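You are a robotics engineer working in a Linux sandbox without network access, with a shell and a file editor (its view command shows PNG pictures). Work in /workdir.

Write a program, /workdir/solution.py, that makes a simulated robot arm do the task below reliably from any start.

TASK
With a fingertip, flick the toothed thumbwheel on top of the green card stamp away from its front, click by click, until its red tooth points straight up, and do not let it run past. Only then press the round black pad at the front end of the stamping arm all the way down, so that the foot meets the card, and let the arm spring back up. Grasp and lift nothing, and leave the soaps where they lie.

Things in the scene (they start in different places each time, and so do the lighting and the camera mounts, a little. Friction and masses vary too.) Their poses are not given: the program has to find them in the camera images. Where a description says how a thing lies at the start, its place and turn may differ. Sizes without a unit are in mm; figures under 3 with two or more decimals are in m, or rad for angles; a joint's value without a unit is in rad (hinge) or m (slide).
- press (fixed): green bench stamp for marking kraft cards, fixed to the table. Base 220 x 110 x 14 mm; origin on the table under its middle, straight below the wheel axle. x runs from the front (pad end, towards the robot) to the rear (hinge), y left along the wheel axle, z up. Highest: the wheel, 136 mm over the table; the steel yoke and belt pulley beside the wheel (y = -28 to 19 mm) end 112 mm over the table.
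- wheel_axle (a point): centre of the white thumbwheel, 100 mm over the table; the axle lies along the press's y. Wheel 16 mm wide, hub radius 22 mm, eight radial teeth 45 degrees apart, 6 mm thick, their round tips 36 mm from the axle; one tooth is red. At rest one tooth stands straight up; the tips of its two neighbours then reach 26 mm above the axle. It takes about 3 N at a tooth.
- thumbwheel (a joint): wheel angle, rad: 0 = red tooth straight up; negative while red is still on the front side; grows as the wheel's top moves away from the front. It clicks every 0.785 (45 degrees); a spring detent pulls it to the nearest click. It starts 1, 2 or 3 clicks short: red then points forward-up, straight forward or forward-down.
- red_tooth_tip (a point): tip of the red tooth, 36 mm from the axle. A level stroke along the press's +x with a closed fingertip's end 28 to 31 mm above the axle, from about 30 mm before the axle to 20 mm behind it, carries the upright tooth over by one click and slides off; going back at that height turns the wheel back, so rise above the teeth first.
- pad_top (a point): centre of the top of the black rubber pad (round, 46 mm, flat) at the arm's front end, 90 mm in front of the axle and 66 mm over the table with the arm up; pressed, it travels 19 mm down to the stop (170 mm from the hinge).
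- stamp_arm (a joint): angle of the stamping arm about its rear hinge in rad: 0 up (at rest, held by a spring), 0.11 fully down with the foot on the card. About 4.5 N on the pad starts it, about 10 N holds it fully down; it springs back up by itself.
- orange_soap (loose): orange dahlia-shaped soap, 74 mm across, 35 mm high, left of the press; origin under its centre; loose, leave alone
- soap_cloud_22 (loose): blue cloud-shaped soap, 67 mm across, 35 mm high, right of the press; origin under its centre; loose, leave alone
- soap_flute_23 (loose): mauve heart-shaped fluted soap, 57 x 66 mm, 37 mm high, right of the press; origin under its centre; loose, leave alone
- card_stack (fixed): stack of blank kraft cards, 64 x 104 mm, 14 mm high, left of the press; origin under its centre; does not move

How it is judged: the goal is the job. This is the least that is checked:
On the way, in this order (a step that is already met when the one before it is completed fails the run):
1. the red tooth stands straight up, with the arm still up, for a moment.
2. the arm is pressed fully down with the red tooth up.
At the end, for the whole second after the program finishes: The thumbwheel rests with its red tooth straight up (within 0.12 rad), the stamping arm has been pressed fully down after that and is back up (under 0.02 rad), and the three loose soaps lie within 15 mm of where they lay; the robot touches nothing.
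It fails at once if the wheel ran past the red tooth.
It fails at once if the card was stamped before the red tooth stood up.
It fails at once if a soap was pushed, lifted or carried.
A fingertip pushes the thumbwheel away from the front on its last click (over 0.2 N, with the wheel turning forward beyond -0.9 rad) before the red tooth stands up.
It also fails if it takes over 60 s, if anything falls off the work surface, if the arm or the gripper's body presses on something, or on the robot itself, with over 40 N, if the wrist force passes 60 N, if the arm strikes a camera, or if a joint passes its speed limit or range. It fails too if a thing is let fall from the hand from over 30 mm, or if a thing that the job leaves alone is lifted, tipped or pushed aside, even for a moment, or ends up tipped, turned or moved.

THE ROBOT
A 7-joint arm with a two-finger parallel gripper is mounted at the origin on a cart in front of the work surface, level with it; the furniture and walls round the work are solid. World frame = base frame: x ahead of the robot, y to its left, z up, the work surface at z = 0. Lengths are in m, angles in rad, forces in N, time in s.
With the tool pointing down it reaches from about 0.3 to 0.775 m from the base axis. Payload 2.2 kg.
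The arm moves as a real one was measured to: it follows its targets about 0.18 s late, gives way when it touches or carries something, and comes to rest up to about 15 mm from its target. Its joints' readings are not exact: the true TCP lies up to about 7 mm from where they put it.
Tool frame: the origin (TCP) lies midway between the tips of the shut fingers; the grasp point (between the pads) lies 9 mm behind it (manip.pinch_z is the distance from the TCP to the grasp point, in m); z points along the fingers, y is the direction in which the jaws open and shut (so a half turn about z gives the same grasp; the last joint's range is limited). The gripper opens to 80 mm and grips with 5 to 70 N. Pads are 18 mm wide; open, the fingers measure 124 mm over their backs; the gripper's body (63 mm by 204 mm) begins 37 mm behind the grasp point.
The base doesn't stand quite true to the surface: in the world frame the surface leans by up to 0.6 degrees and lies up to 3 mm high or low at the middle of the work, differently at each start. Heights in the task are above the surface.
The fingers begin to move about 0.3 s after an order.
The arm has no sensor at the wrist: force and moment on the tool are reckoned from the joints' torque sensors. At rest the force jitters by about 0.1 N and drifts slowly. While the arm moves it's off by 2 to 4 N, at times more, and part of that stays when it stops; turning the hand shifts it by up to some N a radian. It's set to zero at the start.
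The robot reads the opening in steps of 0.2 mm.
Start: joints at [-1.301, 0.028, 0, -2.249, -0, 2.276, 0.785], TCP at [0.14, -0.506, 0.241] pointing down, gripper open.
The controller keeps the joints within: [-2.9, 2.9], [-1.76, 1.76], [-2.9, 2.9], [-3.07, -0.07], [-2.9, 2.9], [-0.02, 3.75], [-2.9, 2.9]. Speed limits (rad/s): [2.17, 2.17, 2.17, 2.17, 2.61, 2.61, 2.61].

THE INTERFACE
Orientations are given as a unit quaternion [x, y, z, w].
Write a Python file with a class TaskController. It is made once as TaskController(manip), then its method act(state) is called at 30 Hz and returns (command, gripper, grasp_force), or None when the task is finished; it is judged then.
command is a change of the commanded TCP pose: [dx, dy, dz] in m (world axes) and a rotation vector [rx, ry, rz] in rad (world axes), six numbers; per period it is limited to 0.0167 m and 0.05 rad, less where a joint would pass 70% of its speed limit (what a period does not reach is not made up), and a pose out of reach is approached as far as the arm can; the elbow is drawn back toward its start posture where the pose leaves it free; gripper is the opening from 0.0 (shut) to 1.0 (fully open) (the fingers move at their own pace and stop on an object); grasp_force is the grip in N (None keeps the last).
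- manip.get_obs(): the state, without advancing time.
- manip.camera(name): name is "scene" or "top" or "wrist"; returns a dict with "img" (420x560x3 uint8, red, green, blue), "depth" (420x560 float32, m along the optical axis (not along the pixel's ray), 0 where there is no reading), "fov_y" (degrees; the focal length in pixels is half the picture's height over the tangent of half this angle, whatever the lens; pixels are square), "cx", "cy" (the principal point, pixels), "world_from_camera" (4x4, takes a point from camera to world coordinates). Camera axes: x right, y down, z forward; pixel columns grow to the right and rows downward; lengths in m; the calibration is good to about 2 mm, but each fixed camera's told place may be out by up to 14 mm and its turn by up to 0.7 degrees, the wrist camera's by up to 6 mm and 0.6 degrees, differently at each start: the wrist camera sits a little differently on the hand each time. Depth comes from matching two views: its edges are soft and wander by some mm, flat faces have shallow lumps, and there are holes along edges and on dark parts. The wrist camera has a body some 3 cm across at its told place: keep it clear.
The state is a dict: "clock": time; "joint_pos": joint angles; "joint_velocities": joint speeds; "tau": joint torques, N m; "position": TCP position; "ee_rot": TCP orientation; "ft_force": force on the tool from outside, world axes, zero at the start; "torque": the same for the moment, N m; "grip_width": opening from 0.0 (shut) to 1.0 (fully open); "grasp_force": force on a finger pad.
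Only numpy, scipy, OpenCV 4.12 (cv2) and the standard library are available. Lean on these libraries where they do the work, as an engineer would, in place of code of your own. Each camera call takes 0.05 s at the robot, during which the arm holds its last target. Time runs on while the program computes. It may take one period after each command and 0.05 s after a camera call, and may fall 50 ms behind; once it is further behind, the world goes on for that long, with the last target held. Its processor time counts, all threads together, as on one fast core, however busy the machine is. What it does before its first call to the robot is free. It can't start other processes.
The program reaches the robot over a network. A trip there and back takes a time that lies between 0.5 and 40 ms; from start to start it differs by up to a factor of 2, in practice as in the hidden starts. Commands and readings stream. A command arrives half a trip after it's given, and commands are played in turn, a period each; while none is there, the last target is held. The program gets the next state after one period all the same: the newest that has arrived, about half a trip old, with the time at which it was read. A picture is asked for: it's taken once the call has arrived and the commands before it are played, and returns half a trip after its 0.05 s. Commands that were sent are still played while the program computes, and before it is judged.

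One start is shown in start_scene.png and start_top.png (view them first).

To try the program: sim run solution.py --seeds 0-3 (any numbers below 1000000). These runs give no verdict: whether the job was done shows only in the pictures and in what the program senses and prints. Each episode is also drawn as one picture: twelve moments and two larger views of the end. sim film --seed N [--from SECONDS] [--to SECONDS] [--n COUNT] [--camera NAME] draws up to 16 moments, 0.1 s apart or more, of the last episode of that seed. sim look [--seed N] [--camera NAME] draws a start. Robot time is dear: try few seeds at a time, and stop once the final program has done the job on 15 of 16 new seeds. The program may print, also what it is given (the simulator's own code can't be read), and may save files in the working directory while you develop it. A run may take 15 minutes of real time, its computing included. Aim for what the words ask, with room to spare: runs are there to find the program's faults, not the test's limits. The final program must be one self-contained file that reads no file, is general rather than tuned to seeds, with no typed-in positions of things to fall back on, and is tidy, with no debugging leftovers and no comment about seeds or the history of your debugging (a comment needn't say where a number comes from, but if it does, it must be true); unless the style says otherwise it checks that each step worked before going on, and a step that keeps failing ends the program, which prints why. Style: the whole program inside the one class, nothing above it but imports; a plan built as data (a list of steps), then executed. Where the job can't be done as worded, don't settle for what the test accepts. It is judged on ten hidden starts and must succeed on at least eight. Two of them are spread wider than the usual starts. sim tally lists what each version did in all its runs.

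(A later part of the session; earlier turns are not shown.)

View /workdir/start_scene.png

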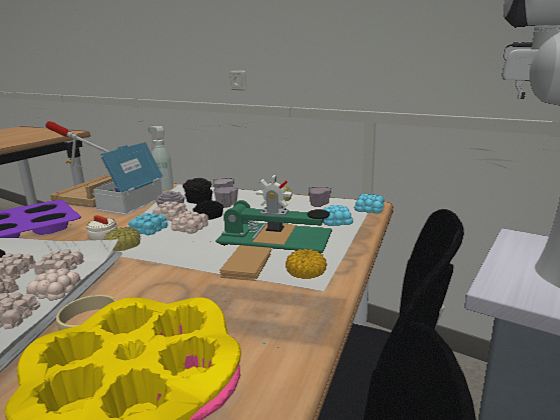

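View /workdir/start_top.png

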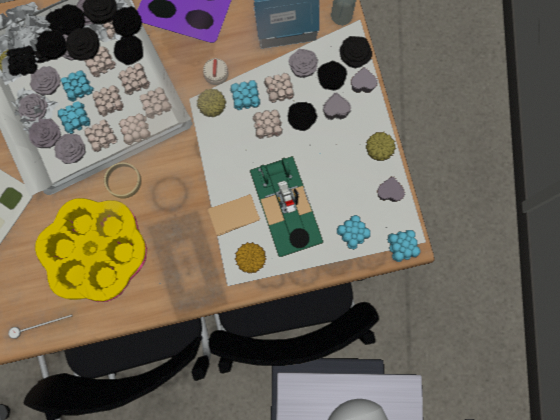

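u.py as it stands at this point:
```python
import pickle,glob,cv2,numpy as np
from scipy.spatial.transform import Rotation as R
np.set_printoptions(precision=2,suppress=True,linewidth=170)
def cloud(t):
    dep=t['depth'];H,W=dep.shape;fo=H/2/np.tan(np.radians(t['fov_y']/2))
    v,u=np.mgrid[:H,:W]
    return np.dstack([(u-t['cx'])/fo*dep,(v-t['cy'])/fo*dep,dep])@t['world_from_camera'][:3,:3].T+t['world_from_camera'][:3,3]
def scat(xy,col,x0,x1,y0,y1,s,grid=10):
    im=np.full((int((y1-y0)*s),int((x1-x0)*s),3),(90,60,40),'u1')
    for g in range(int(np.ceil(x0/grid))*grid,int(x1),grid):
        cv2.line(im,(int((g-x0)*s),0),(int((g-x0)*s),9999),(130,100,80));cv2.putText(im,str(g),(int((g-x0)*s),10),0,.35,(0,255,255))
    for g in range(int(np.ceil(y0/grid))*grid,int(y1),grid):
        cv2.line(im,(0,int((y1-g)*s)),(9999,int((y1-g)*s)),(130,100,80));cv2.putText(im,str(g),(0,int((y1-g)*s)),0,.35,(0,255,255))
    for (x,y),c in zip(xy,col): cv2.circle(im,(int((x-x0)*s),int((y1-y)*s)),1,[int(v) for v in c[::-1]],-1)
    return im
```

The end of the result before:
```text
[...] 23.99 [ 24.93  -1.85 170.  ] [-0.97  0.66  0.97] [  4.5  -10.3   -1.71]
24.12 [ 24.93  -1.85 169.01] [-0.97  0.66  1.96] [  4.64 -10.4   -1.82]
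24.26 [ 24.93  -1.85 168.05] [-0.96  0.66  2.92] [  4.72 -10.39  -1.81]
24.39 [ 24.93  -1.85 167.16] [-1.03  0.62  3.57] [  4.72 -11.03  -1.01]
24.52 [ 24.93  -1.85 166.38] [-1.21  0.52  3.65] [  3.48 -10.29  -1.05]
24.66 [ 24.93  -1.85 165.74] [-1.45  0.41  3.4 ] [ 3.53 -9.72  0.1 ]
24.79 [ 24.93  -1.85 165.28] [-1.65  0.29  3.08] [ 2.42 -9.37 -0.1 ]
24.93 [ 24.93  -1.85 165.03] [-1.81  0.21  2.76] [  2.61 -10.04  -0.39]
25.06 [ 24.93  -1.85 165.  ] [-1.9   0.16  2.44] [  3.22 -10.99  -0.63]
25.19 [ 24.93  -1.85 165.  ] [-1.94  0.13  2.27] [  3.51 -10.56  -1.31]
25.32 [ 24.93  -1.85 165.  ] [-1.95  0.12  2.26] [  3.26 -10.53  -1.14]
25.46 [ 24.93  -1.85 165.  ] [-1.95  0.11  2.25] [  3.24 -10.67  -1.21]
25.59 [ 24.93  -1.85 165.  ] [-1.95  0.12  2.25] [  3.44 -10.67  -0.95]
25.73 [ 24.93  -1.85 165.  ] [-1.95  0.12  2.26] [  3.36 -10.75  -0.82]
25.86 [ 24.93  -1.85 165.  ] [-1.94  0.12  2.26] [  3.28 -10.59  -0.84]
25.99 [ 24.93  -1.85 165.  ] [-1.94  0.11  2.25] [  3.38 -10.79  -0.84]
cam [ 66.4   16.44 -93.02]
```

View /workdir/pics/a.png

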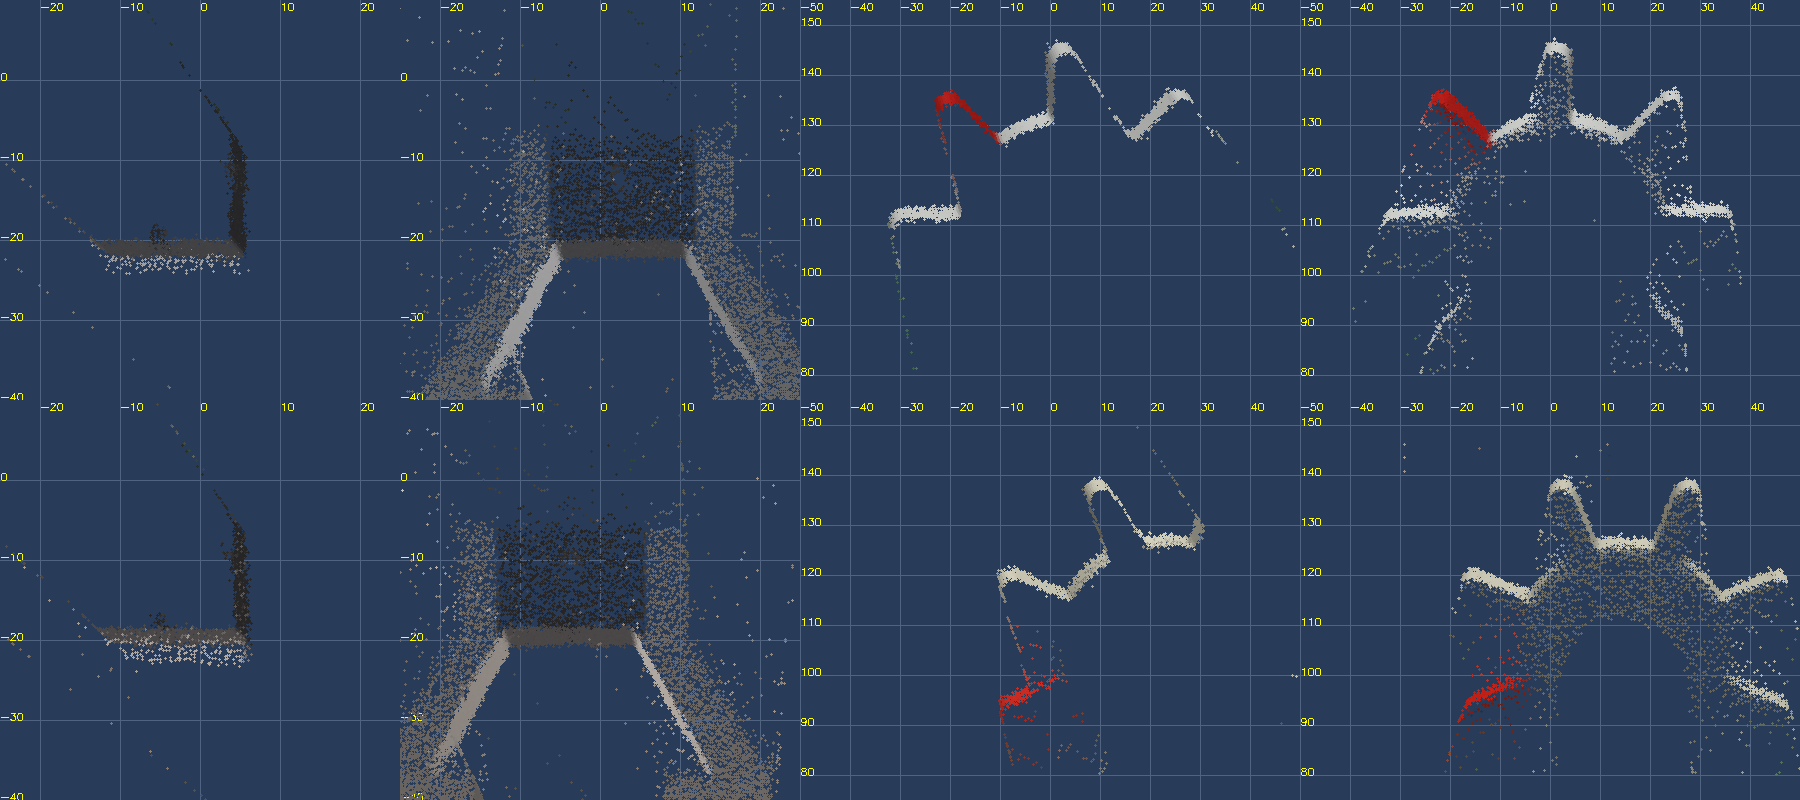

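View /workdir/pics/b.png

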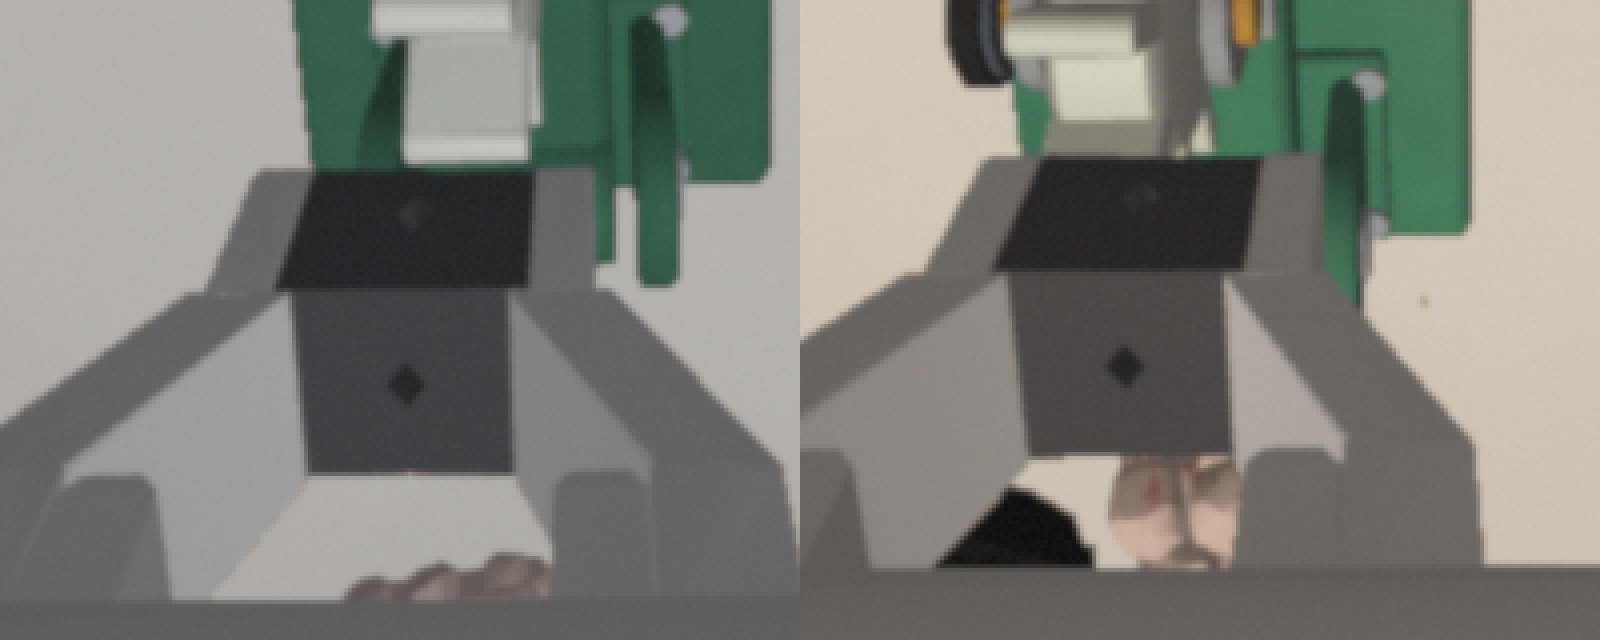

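```bash
cd /workdir; cat > v2.py <<'E'
from u import *
r=[]
for f in sorted(glob.glob('d0_*.pkl')):
    im=pickle.load(open(f,'rb'))['scene']['img']; r.append(cv2.resize(im[170:260,220:310,::-1],None,fx=5,fy=5,interpolation=cv2.INTER_CUBIC))
cv2.imwrite('pics/b.png',np.hstack(r))
E
python3 v2.py
```

View /workdir/pics/b.png

View /workdir/pics/a1.png

View /workdir/pics/film_6_1.png

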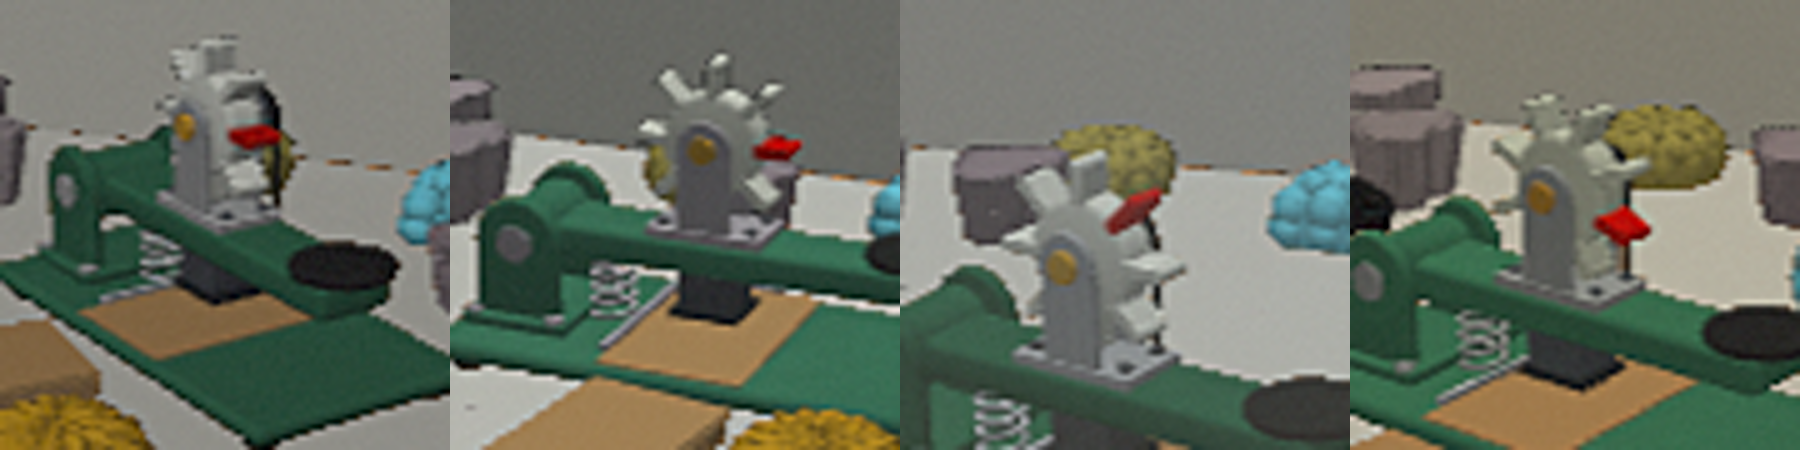

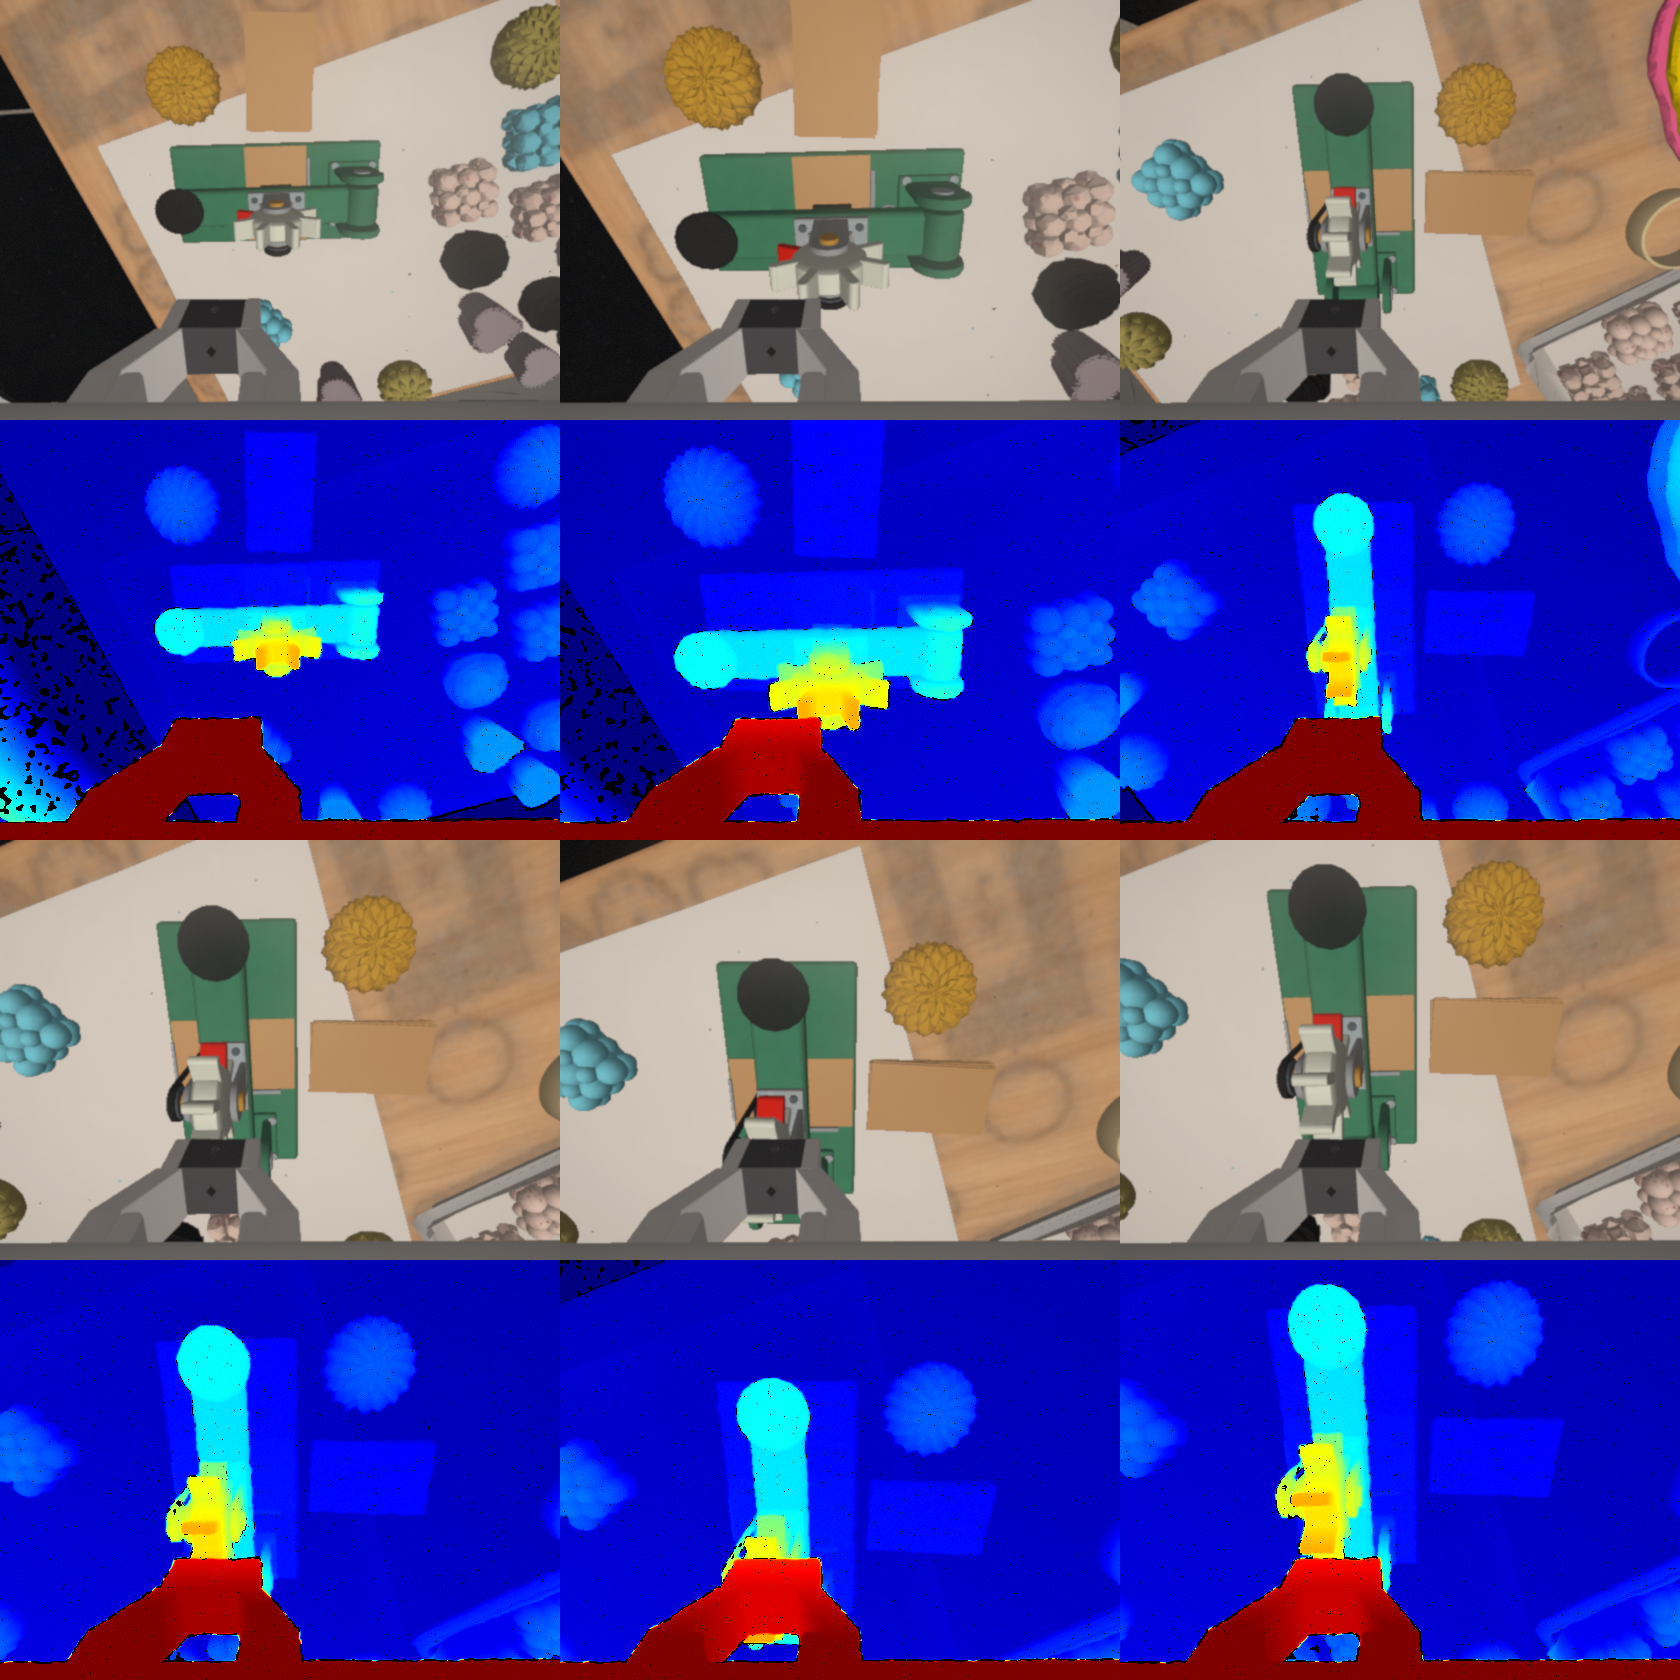

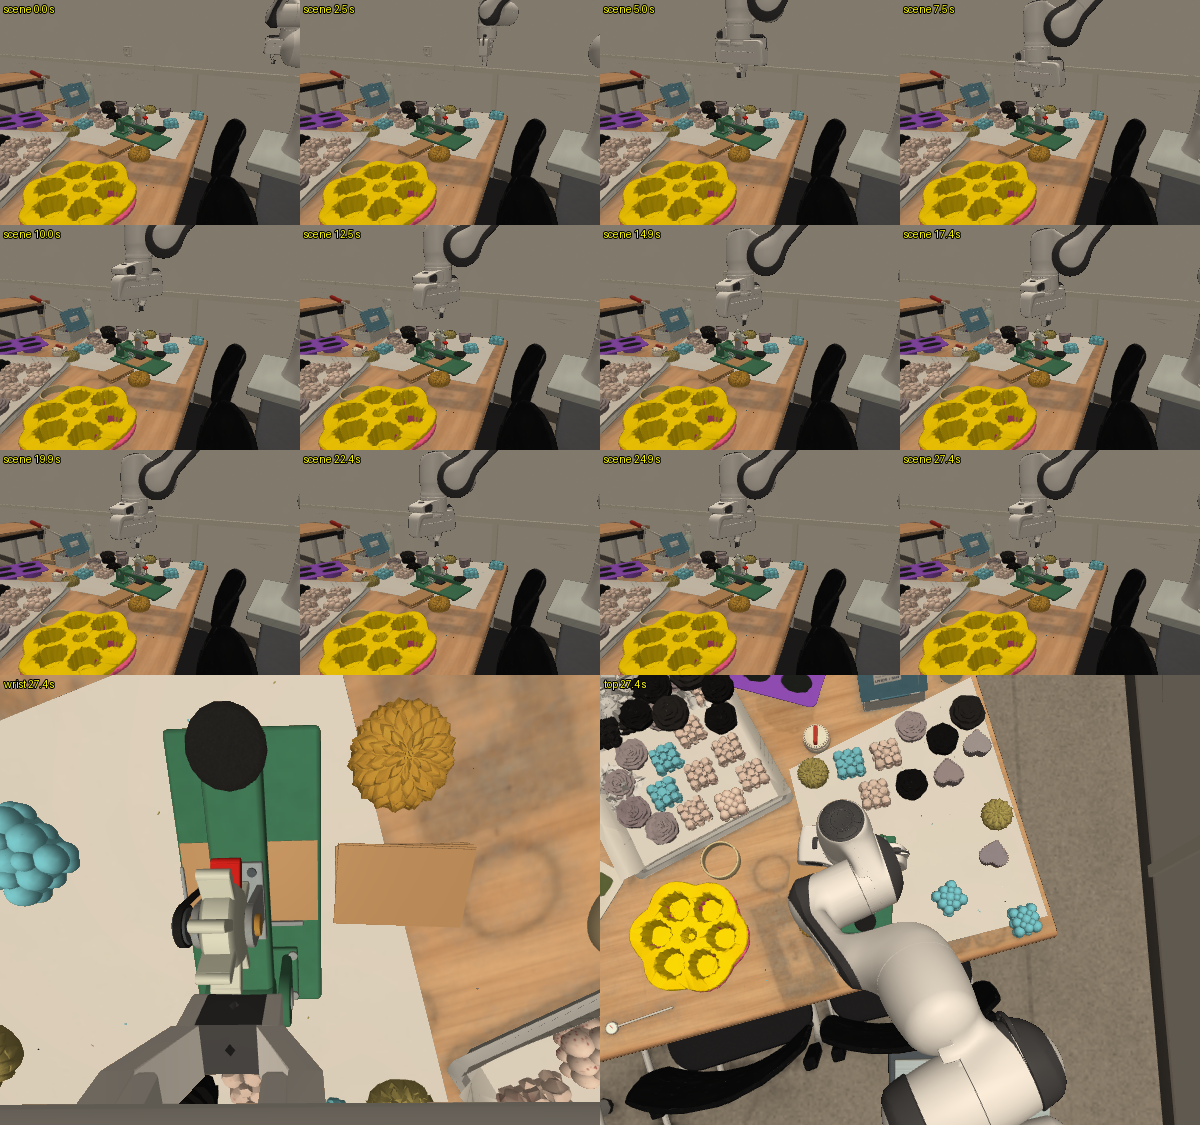

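```bash
cd /workdir; cat > solution.py <<'E'
import collections

import cv2
import numpy as np
from scipy.optimize import least_squares
from scipy.spatial.transform import Rotation


class TaskController:
    """Flicks the stamp's thumbwheel until its red tooth is up, then presses the pad.

    The shut hand points down with its camera towards the front of the press. That camera sees
    both the fingertip and the wheel, so its own mounting error cancels. Places are given for the
    fingertip's end in the press frame: origin on the axle, x to the rear, y left, z up.
    """

    class StepFailed(Exception):
        """A step did not have its effect; the message says why."""

    # The press
    BASE_SIZE = (0.220, 0.110)
    AXLE_HEIGHT = 0.100
    HUB_RADIUS = 0.022
    TOOTH_REACH = 0.033             # axle to the centre of a tooth's round tip
    TOOTH_RADIUS = 0.003
    CLICK = np.pi / 4
    PAD = np.array([-0.090, 0.0, -0.034])
    PAD_RADIUS = 0.023
    PAD_TRAVEL = 0.019

    # The fingertip
    TIP_HALF_WIDTH = 0.009
    TIP_LENGTH = 0.0177             # from the ledge behind the rubber pads to their end

    # Motion
    PERIOD = 1 / 30
    LAG_PERIODS = 6
    GAIN_P = 0.8
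    GAIN_I = 4.0
    GAIN_TURN = 1.5
    MAX_TRIM = 0.025
    MAX_WRIST_TURN = 3.55           # hand's heading less its bearing from the base

    # The job
    SURVEY = np.array([0.0, 0.030, 0.120])
    LOOK = np.array([0.015, 0.030, 0.060])
    CLEAR_HEIGHT = 0.052
    STROKE_HEIGHT = 0.0297
    STROKE_START = -0.058
    STROKE_END = 0.020
    STROKE_SPEED = 0.025
    UPRIGHT = 0.08
    MAX_STROKES = 6
    JAM_FORCE = 20.0
    STAMP_FORCE = 20.0

    def __init__(self, manip):
        self.manip = manip
        self.state = None
        self.axle = self.heading = self.wheel_angle = None
        self.tip_in_tool = np.zeros(3)
        self.plan = [
            ("find the press", self.find_press),
            ("bring the hand over it", self.swing_over),
            ("measure the press", self.measure_press),
            ("flick the red tooth up", self.flick_until_upright),
            ("press the pad", self.stamp),
            ("check the result", self.check_result),
        ]
        self.commands = self.execute()

    def act(self, state):
        self.state = state
        command = next(self.commands, None)
        return None if command is None else (command, 0.0, 20.0)

    def execute(self):
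        self.sent_position = np.array(self.state["position"])
        self.sent_rotation = self.hand_rotation()
        self.goal = self.sent_position.copy()
        self.hand_heading = self.bearing(self.sent_rotation.apply([1, 0, 0]))
        self.recent_goals = collections.deque([self.goal], self.LAG_PERIODS)
        self.trim = np.zeros(3)
        self.turn_trim = np.zeros(3)
        for name, step in self.plan:
            try:
                yield from step()
            except self.StepFailed as reason:
                print(f"Stopped: could not {name}: {reason}")
                if self.axle is not None:
                    yield from self.rise(self.SURVEY[2])
                return
        print("Done: red tooth up, card stamped, arm back up.")

    # ---------------------------------------------------------------- steps

    def find_press(self):
        """Rough pose of the press from the outline of its green base in the top view."""
        for _ in range(3):
            points, hsv = self.picture("top")
            green = cv2.inRange(hsv, (58, 80, 25), (88, 255, 255))
            green = cv2.morphologyEx(green, cv2.MORPH_OPEN, np.ones((2, 2), np.uint8))
            count, labels = cv2.connectedComponents(cv2.dilate(green, np.ones((17, 17), np.uint8)))
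            usable = (green > 0) & (np.abs(points[..., 2] - 0.04) < 0.08)
            for label in range(1, count):
                blob = points[usable & (labels == label)]
                if len(blob) < 500:
                    continue
                centre, size, heading = self.rectangle(blob)
                if np.allclose(size, self.BASE_SIZE, atol=0.025):
                    self.axle, self.heading = np.append(centre, self.AXLE_HEIGHT), heading
                    return
            yield from self.hold(0.2)
        raise self.StepFailed("no green base of the right size in the top view")

    def swing_over(self):
        """Swing round the base, well above the work, while the hand shuts and turns."""
        start, end = self.goal, self.to_world(self.SURVEY)
        polar = np.array([[np.hypot(*p[:2]), self.bearing(p), p[2], heading] for p, heading in
                          ((start, self.hand_heading), (end, self.work_heading()))])
        for share in self.ramp(4.5):
            radius, bearing, height, self.hand_heading = polar[0] + share * (polar[1] - polar[0])
            height += 0.04 * np.sin(np.pi * share)
            goal = np.array([radius * np.cos(bearing), radius * np.sin(bearing), height])
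            yield self.track(goal, correct=False)
        yield from self.hold(0.5, correct=False)
        if np.linalg.norm(self.tip() - end) > 0.03:
            raise self.StepFailed("the arm did not arrive")
        if self.state["grip_width"] > 0.03:
            raise self.StepFailed("the fingers did not shut")

    def measure_press(self):
        yield from self.observe(self.locate_fingertip, self.locate_base)
        yield from self.look()

    def flick_until_upright(self):
        for _ in range(self.MAX_STROKES):
            if self.wheel_angle > -self.UPRIGHT:
                break
            yield from self.stroke()
            yield from self.look()
        self.require_upright()

    def stamp(self):
        """Push the pad down until the force shows the stop; the travel must agree."""
        above = self.PAD + [0.0, 0.0, 0.012]
        yield from self.move([self.PAD[0], 0.0, self.CLEAR_HEIGHT], 0.12)
        for _ in range(2):
            yield from self.move(above, 0.10)
            yield from self.hold(0.5)
            unloaded = self.state["ft_force"][2]
            force = 0.0
            while force < self.STAMP_FORCE and self.to_press(self.goal)[2] > self.PAD[2] - 0.06:
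                yield self.track(self.goal - [0.0, 0.0, 0.02 * self.PERIOD], correct=False)
                force = self.state["ft_force"][2] - unloaded
            yield from self.hold(0.5, correct=False)
            travel = self.PAD[2] - self.to_press(self.tip())[2]
            print(f"Pad pressed {travel * 1e3:.1f} mm with {force:.0f} N")
            yield from self.move(above, 0.04, correct=False)
            if force >= self.STAMP_FORCE and abs(travel - self.PAD_TRAVEL) < 0.004:
                return
        raise self.StepFailed("the pad did not reach its stop")

    def check_result(self):
        """The wheel rides on the stamping arm, so its height tells whether the arm is up."""
        rest_height = self.axle[2]
        yield from self.rise(self.LOOK[2])
        yield from self.look()
        self.require_upright()
        if self.axle[2] < rest_height - 0.003:
            raise self.StepFailed("the stamping arm did not spring back")

    # ---------------------------------------------------------------- the wheel

    def stroke(self):
        """One level stroke; if the red tooth is the one in the way, push it only upright."""
        red_in_the_way = self.wheel_angle > -0.75 * self.CLICK
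        end = -self.TOOTH_RADIUS - self.TIP_HALF_WIDTH if red_in_the_way else self.STROKE_END
        yield from self.move([self.STROKE_START, 0.0, self.CLEAR_HEIGHT], 0.10)
        yield from self.move([self.STROKE_START, 0.0, self.STROKE_HEIGHT], 0.05)
        yield from self.hold(0.2)
        unloaded = np.array(self.state["ft_force"])
        for command in self.move([end, 0.0, self.STROKE_HEIGHT], self.STROKE_SPEED):
            yield command
            if np.linalg.norm(self.state["ft_force"] - unloaded) > self.JAM_FORCE:
                print("The finger met too much force; stroke broken off")
                self.goal = self.tip()
                break
        else:
            yield from self.hold(0.2)
        yield from self.rise(self.CLEAR_HEIGHT)

    def look(self):
        yield from self.move(self.LOOK, 0.08)
        yield from self.hold(0.5, correct=False)
        yield from self.observe(self.locate_wheel)
        print(f"Red tooth at {np.degrees(self.wheel_angle):.0f} degrees")

    def require_upright(self):
        if abs(self.wheel_angle) > self.UPRIGHT:
            raise self.StepFailed(f"the red tooth is at {np.degrees(self.wheel_angle):.0f} degrees")

    # ---------------------------------------------------------------- perception

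    def picture(self, name):
        """World point (NaN without depth) and HSV colour of every pixel."""
        view = self.manip.camera(name)
        depth = np.where(view["depth"] > 0, view["depth"], np.nan)
        focal = depth.shape[0] / 2 / np.tan(np.radians(view["fov_y"]) / 2)
        rows, columns = np.indices(depth.shape)
        points = np.dstack([(columns - view["cx"]) / focal * depth,
                            (rows - view["cy"]) / focal * depth, depth])
        pose = np.asarray(view["world_from_camera"])
        return points @ pose[:3, :3].T + pose[:3, 3], cv2.cvtColor(view["img"], cv2.COLOR_RGB2HSV)

    def observe(self, *measurements):
        """Apply the measurements to a wrist picture, with a new picture if one of them fails."""
        for tries_left in (2, 1, 0):
            points, hsv = self.picture("wrist")
            yield self.track(self.goal, correct=False)
            valid = np.isfinite(points[..., 2])
            try:
                for measure in measurements:
                    measure(points[valid], hsv[valid])
                return
            except self.StepFailed:
                if not tries_left:
                    raise
            yield from self.hold(0.2, correct=False)

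    def locate_fingertip(self, points, hsv):
        """The fingertip's end in the tool frame, from the pads' near face and their ledge."""
        local = (points - self.state["position"]) @ self.hand_rotation().as_matrix()
        local = local[np.all(np.abs(local - [0.0, 0.0, -0.010]) < [0.020, 0.025, 0.020], axis=1)]
        middle = local[np.abs(local[:, 1]) < 0.003]
        if len(middle) < 200:
            raise self.StepFailed("the fingertip is not in the wrist picture")
        ledge_z = np.percentile(middle[:, 2], 30)
        ledge = local[np.abs(local[:, 2] - ledge_z) < 0.0015]
        face = middle[np.abs(middle[:, 2] - ledge_z - 0.007) < 0.004]
        if len(face) < 20:
            raise self.StepFailed("the fingertip's face is not in the wrist picture")
        centre_y = np.mean(np.percentile(ledge[:, 1], [10, 90]))
        ledge_z = np.median(ledge[np.abs(ledge[:, 1] - centre_y) < 0.006, 2])
        self.tip_in_tool = np.array([np.median(face[:, 0]) - self.TIP_HALF_WIDTH, centre_y,
                                     ledge_z + self.TIP_LENGTH])

    def locate_base(self, points, hsv):
        """Refine the press's pose from the top face of its base."""
        local = self.to_press(points)
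        green = (hsv[:, 0] > 58) & (hsv[:, 0] < 88) & (hsv[:, 1] > 80)
        green &= np.all(np.abs(local - [0.0, 0.0, -0.085]) < [0.15, 0.09, 0.025], axis=1)
        if green.sum() < 1000:
            raise self.StepFailed("the base is not in the wrist picture")
        top = np.median(points[green, 2])
        centre, size, heading = self.rectangle(points[green & (np.abs(points[:, 2] - top) < 0.003)])
        if not np.allclose(size, self.BASE_SIZE, atol=0.015):
            raise self.StepFailed("the base has the wrong outline in the wrist picture")
        self.axle, self.heading = np.append(centre, top - 0.014 + self.AXLE_HEIGHT), heading

    def locate_wheel(self, points, hsv):
        """Fit the wheel's profile to the depth points; the red pixels tell which tooth is which."""
        local = self.to_press(points)
        near = (np.hypot(local[:, 0], local[:, 2]) < 0.045) & (np.abs(local[:, 1]) < 0.018)
        local, hsv = local[near], hsv[near]
        crown = local[local[:, 2] > 0.019]
        red = local[((hsv[:, 0] < 7) | (hsv[:, 0] > 172)) & (hsv[:, 1] > 140) & (hsv[:, 2] > 35)]
        if len(crown) < 300 or len(red) < 15:
            raise self.StepFailed("the wheel or its red tooth is not in the wrist picture")
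        y = np.mean(np.percentile(crown[:, 1], [5, 95]))
        rim = local[(np.abs(local[:, 1] - y) < 0.005) & (local[:, 2] > -0.003)][:, [0, 2]]
        fits = [least_squares(self.profile_distance, [0.0, 0.0, phase], args=(rim,), loss="cauchy",
                              f_scale=0.0007, x_scale=[1.0, 1.0, 30.0])
                for phase in np.arange(3) * self.CLICK / 3]
        fit = min(fits, key=lambda result: result.cost)
        if np.median(np.abs(fit.fun)) > 0.001:
            raise self.StepFailed("the wheel's profile does not fit the depth points")
        x, z, phase = fit.x
        red_angle = np.median(np.arctan2(red[:, 0] - x, red[:, 2] - z))
        self.wheel_angle = phase + self.CLICK * np.round((red_angle - phase) / self.CLICK)
        self.axle = self.to_world([x, y, z])

    def profile_distance(self, pose, points):
        """Signed distance of (x, z) points from the outline of a wheel at (x, z, angle)."""
        x, z = (points - pose[:2]).T
        radius = np.hypot(x, z)
        angle = (np.arctan2(x, z) - pose[2] + self.CLICK / 2) % self.CLICK - self.CLICK / 2
        beyond_tip = np.maximum(radius * np.cos(angle) - self.TOOTH_REACH, 0.0)
        tooth = np.hypot(beyond_tip, radius * np.sin(angle)) - self.TOOTH_RADIUS
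        return np.minimum(tooth, radius - self.HUB_RADIUS)

    def rectangle(self, points):
        """Centre, (length, width) and outward heading of the tightest rectangle seen from above."""
        centre, size, degrees = cv2.minAreaRect(points[:, :2].astype(np.float32))
        heading = np.radians(degrees + (90 if size[0] < size[1] else 0))
        outward = self.bearing(centre)
        heading = outward + (heading - outward + np.pi / 2) % np.pi - np.pi / 2
        return np.array(centre), sorted(size, reverse=True), heading

    # ---------------------------------------------------------------- frames

    @staticmethod
    def bearing(vector):
        return np.arctan2(vector[1], vector[0])

    def to_world(self, local):
        return self.axle + Rotation.from_euler("z", self.heading).apply(local)

    def to_press(self, world):
        return (world - self.axle) @ Rotation.from_euler("z", self.heading).as_matrix()

    def hand_rotation(self):
        return Rotation.from_quat(self.state["ee_rot"])

    def tip(self):
        return self.state["position"] + self.hand_rotation().apply(self.tip_in_tool)

    def work_heading(self):
        """Camera towards the front of the press, as far as the last joint allows."""
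        return min(self.heading + np.pi, self.bearing(self.axle) + self.MAX_WRIST_TURN)

    # ---------------------------------------------------------------- motion

    def ramp(self, seconds):
        """Shares of the way, one per period, with a smooth start and stop."""
        time = np.linspace(0.0, 1.0, max(int(seconds / self.PERIOD), 8) + 2)
        speed = np.minimum(np.minimum(time, 1.0 - time) * seconds, 0.4)[1:-1]
        return np.cumsum(speed) / speed.sum()

    def move(self, local, speed, correct=True):
        start, end = self.goal, self.to_world(local)
        first, last = self.hand_heading, self.work_heading()
        for share in self.ramp(np.linalg.norm(end - start) / speed + 0.3):
            self.hand_heading = first + share * (last - first)
            yield self.track(start + share * (end - start), correct)

    def rise(self, height):
        x, y, z = self.to_press(self.goal)
        yield from self.move([x, y, max(z, height)], 0.08)

    def hold(self, seconds, correct=True):
        for _ in range(round(seconds / self.PERIOD)):
            yield self.track(self.goal, correct)

    def track(self, goal, correct=True):
        """The command for one period. Feedback takes out the arm's sag and joint friction."""
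        rotation = Rotation.from_euler("xz", [np.pi, self.hand_heading])
        error = self.recent_goals[0] - self.tip()
        self.goal = goal
        self.recent_goals.append(goal)
        if correct:
            self.trim = np.clip(self.trim + self.GAIN_I * self.PERIOD * error,
                                -self.MAX_TRIM, self.MAX_TRIM)
            self.offset = self.trim + self.GAIN_P * error
            turn_error = (rotation * self.hand_rotation().inv()).as_rotvec()
            self.turn_trim = np.clip(self.turn_trim + self.GAIN_TURN * self.PERIOD * turn_error,
                                     -0.04, 0.04)
        position = goal + self.offset - rotation.apply(self.tip_in_tool)
        rotation = Rotation.from_rotvec(self.turn_trim) * rotation
        command = np.concatenate([position - self.sent_position,
                                  (rotation * self.sent_rotation.inv()).as_rotvec()])
        self.sent_position, self.sent_rotation = position, rotation
        return command
E
sed -i 's/^        self.turn_trim = np.zeros(3)/        self.offset = np.zeros(3)\n&/' solution.py
cat > mk.sh <<'E'
# usage: mk.sh extra.py -> dev.py
sed 's/^class TaskController/class Base/' solution.py > dev.py
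cat >> dev.py <<'X'

import pickle
class Rec:
    def __init__(s,m,o): s.m=m; s.o=o
    def camera(s,n):
        v=s.m.camera(n); s.o.shots.append((n,v,s.o.state,s.o.axle,s.o.heading)); return v
class Dev(Base):
    def __init__(s,m):
        s.shots=[]; s.log=[]; super().__init__(Rec(m,s))
    def act(s,st):
        r=super().act(st)
        if s.axle is not None:
            s.log.append(dict(st,tip=s.to_press(s.tip()),goal=s.to_press(s.goal),off=s.offset.copy(),axle=s.axle,heading=s.heading,tt=s.tip_in_tool))
        if r is None:
            i=int(abs(s.shots[0][1]['world_from_camera'][0,3])*1e6)
            print('id',i,'tip',np.round(s.tip_in_tool*1e3,1),'axle',np.round(s.axle*1e3,1),'head',round(np.degrees(s.heading),1),'q7min',round(min(l['joint_pos'][6] for l in s.log),2))
            pickle.dump((s.shots,s.log),open('/workdir/logs/%d.pkl'%i,'wb'))
        return r
X
if [ -n "$1" ]; then cat $1 >> dev.py; else echo "class TaskController(Dev): pass" >> dev.py; fi
E
mkdir -p logs
cat > x1.py <<'E'
class TaskController(Dev):
    def __init__(s,m):
        super().__init__(m); s.plan=s.plan[:3]+[('dry',s.dry),('touch',s.touch)]
    def dry(s):
        s.STROKE_HEIGHT=.046; s.CLEAR_HEIGHT=.068
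        yield from s.stroke(); yield from s.look()
    def touch(s):
        yield from s.move([s.PAD[0],0,s.CLEAR_HEIGHT],.12)
        yield from s.move(s.PAD+[.008,0,.012],.1); yield from s.hold(.5)
        for h in (.008,.004,.0,-.004,-.008):
            yield from s.move(s.PAD+[.008,0,h],.01); yield from s.hold(.6); s.picture('wrist')
            print(np.round((s.to_press(s.tip())-s.PAD)*1e3,1),np.round(s.state['ft_force'],1))
        yield from s.rise(.05)
E
sh mk.sh x1.py; sim run dev.py --seeds 0-2
```

```text
seed 0: stopped at 0.82 s: the program stopped with an error, or used up its computing time (0.82 s)
  peaks (forces smoothed over 0.04 s; joint_speed as a share of its limit): {'wrist_N': 0.13, 'joint_speed': 0.0}
  printed:
    Traceback (most recent call last):
      File "/workdir/dev.py", line 380, in act
        print('id',i,'tip',np.round(s.tip_in_tool*1e3,1),'axle',np.round(s.axle*1e3,1),'head',round(np.degrees(s.heading),1),'q7min',round(min(l['joint_pos'][6] for l in s.log),2))
                                                                         ~~~~~~^~~~
    TypeError: unsupported operand type(s) for *: 'NoneType' and 'float'
    Stopped: could not find the press: no green base of the right size in the top view
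seed 1: stopped at 0.82 s: the program stopped with an error, or used up its computing time (0.82 s)
  peaks (forces smoothed over 0.04 s; joint_speed as a share of its limit): {'wrist_N': 0.08, 'joint_speed': 0.0}
  printed:
    Traceback (most recent call last):
      File "/workdir/dev.py", line 380, in act
        print('id',i,'tip',np.round(s.tip_in_tool*1e3,1),'axle',np.round(s.axle*1e3,1),'head',round(np.degrees(s.heading),1),'q7min',round(min(l['joint_pos'][6] for l in s.log),2))
                                                                         ~~~~~~^~~~
    TypeError: unsupported operand type(s) for *: 'NoneType' and 'float'
    Stopped: could not find the press: no green base of the right size in the top view
seed 2: stopped at 0.85 s: the program stopped with an error, or used up its computing time (0.85 s)
  peaks (forces smoothed over 0.04 s; joint_speed as a share of its limit): {'wrist_N': 0.13, 'joint_speed': 0.0}
  printed:
    Traceback (most recent call last):
      File "/workdir/dev.py", line 380, in act
        print('id',i,'tip',np.round(s.tip_in_tool*1e3,1),'axle',np.round(s.axle*1e3,1),'head',round(np.degrees(s.heading),1),'q7min',round(min(l['joint_pos'][6] for l in s.log),2))
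                                                                         ~~~~~~^~~~
    TypeError: unsupported operand type(s) for *: 'NoneType' and 'float'
    Stopped: could not find the press: no green base of the right size in the top view
seed 0 drawn, picture: /workdir/pics/film_9_0.png
seed 1 drawn, picture: /workdir/pics/film_9_1.png
seed 2 drawn, picture: /workdir/pics/film_9_2.png
3 run
```

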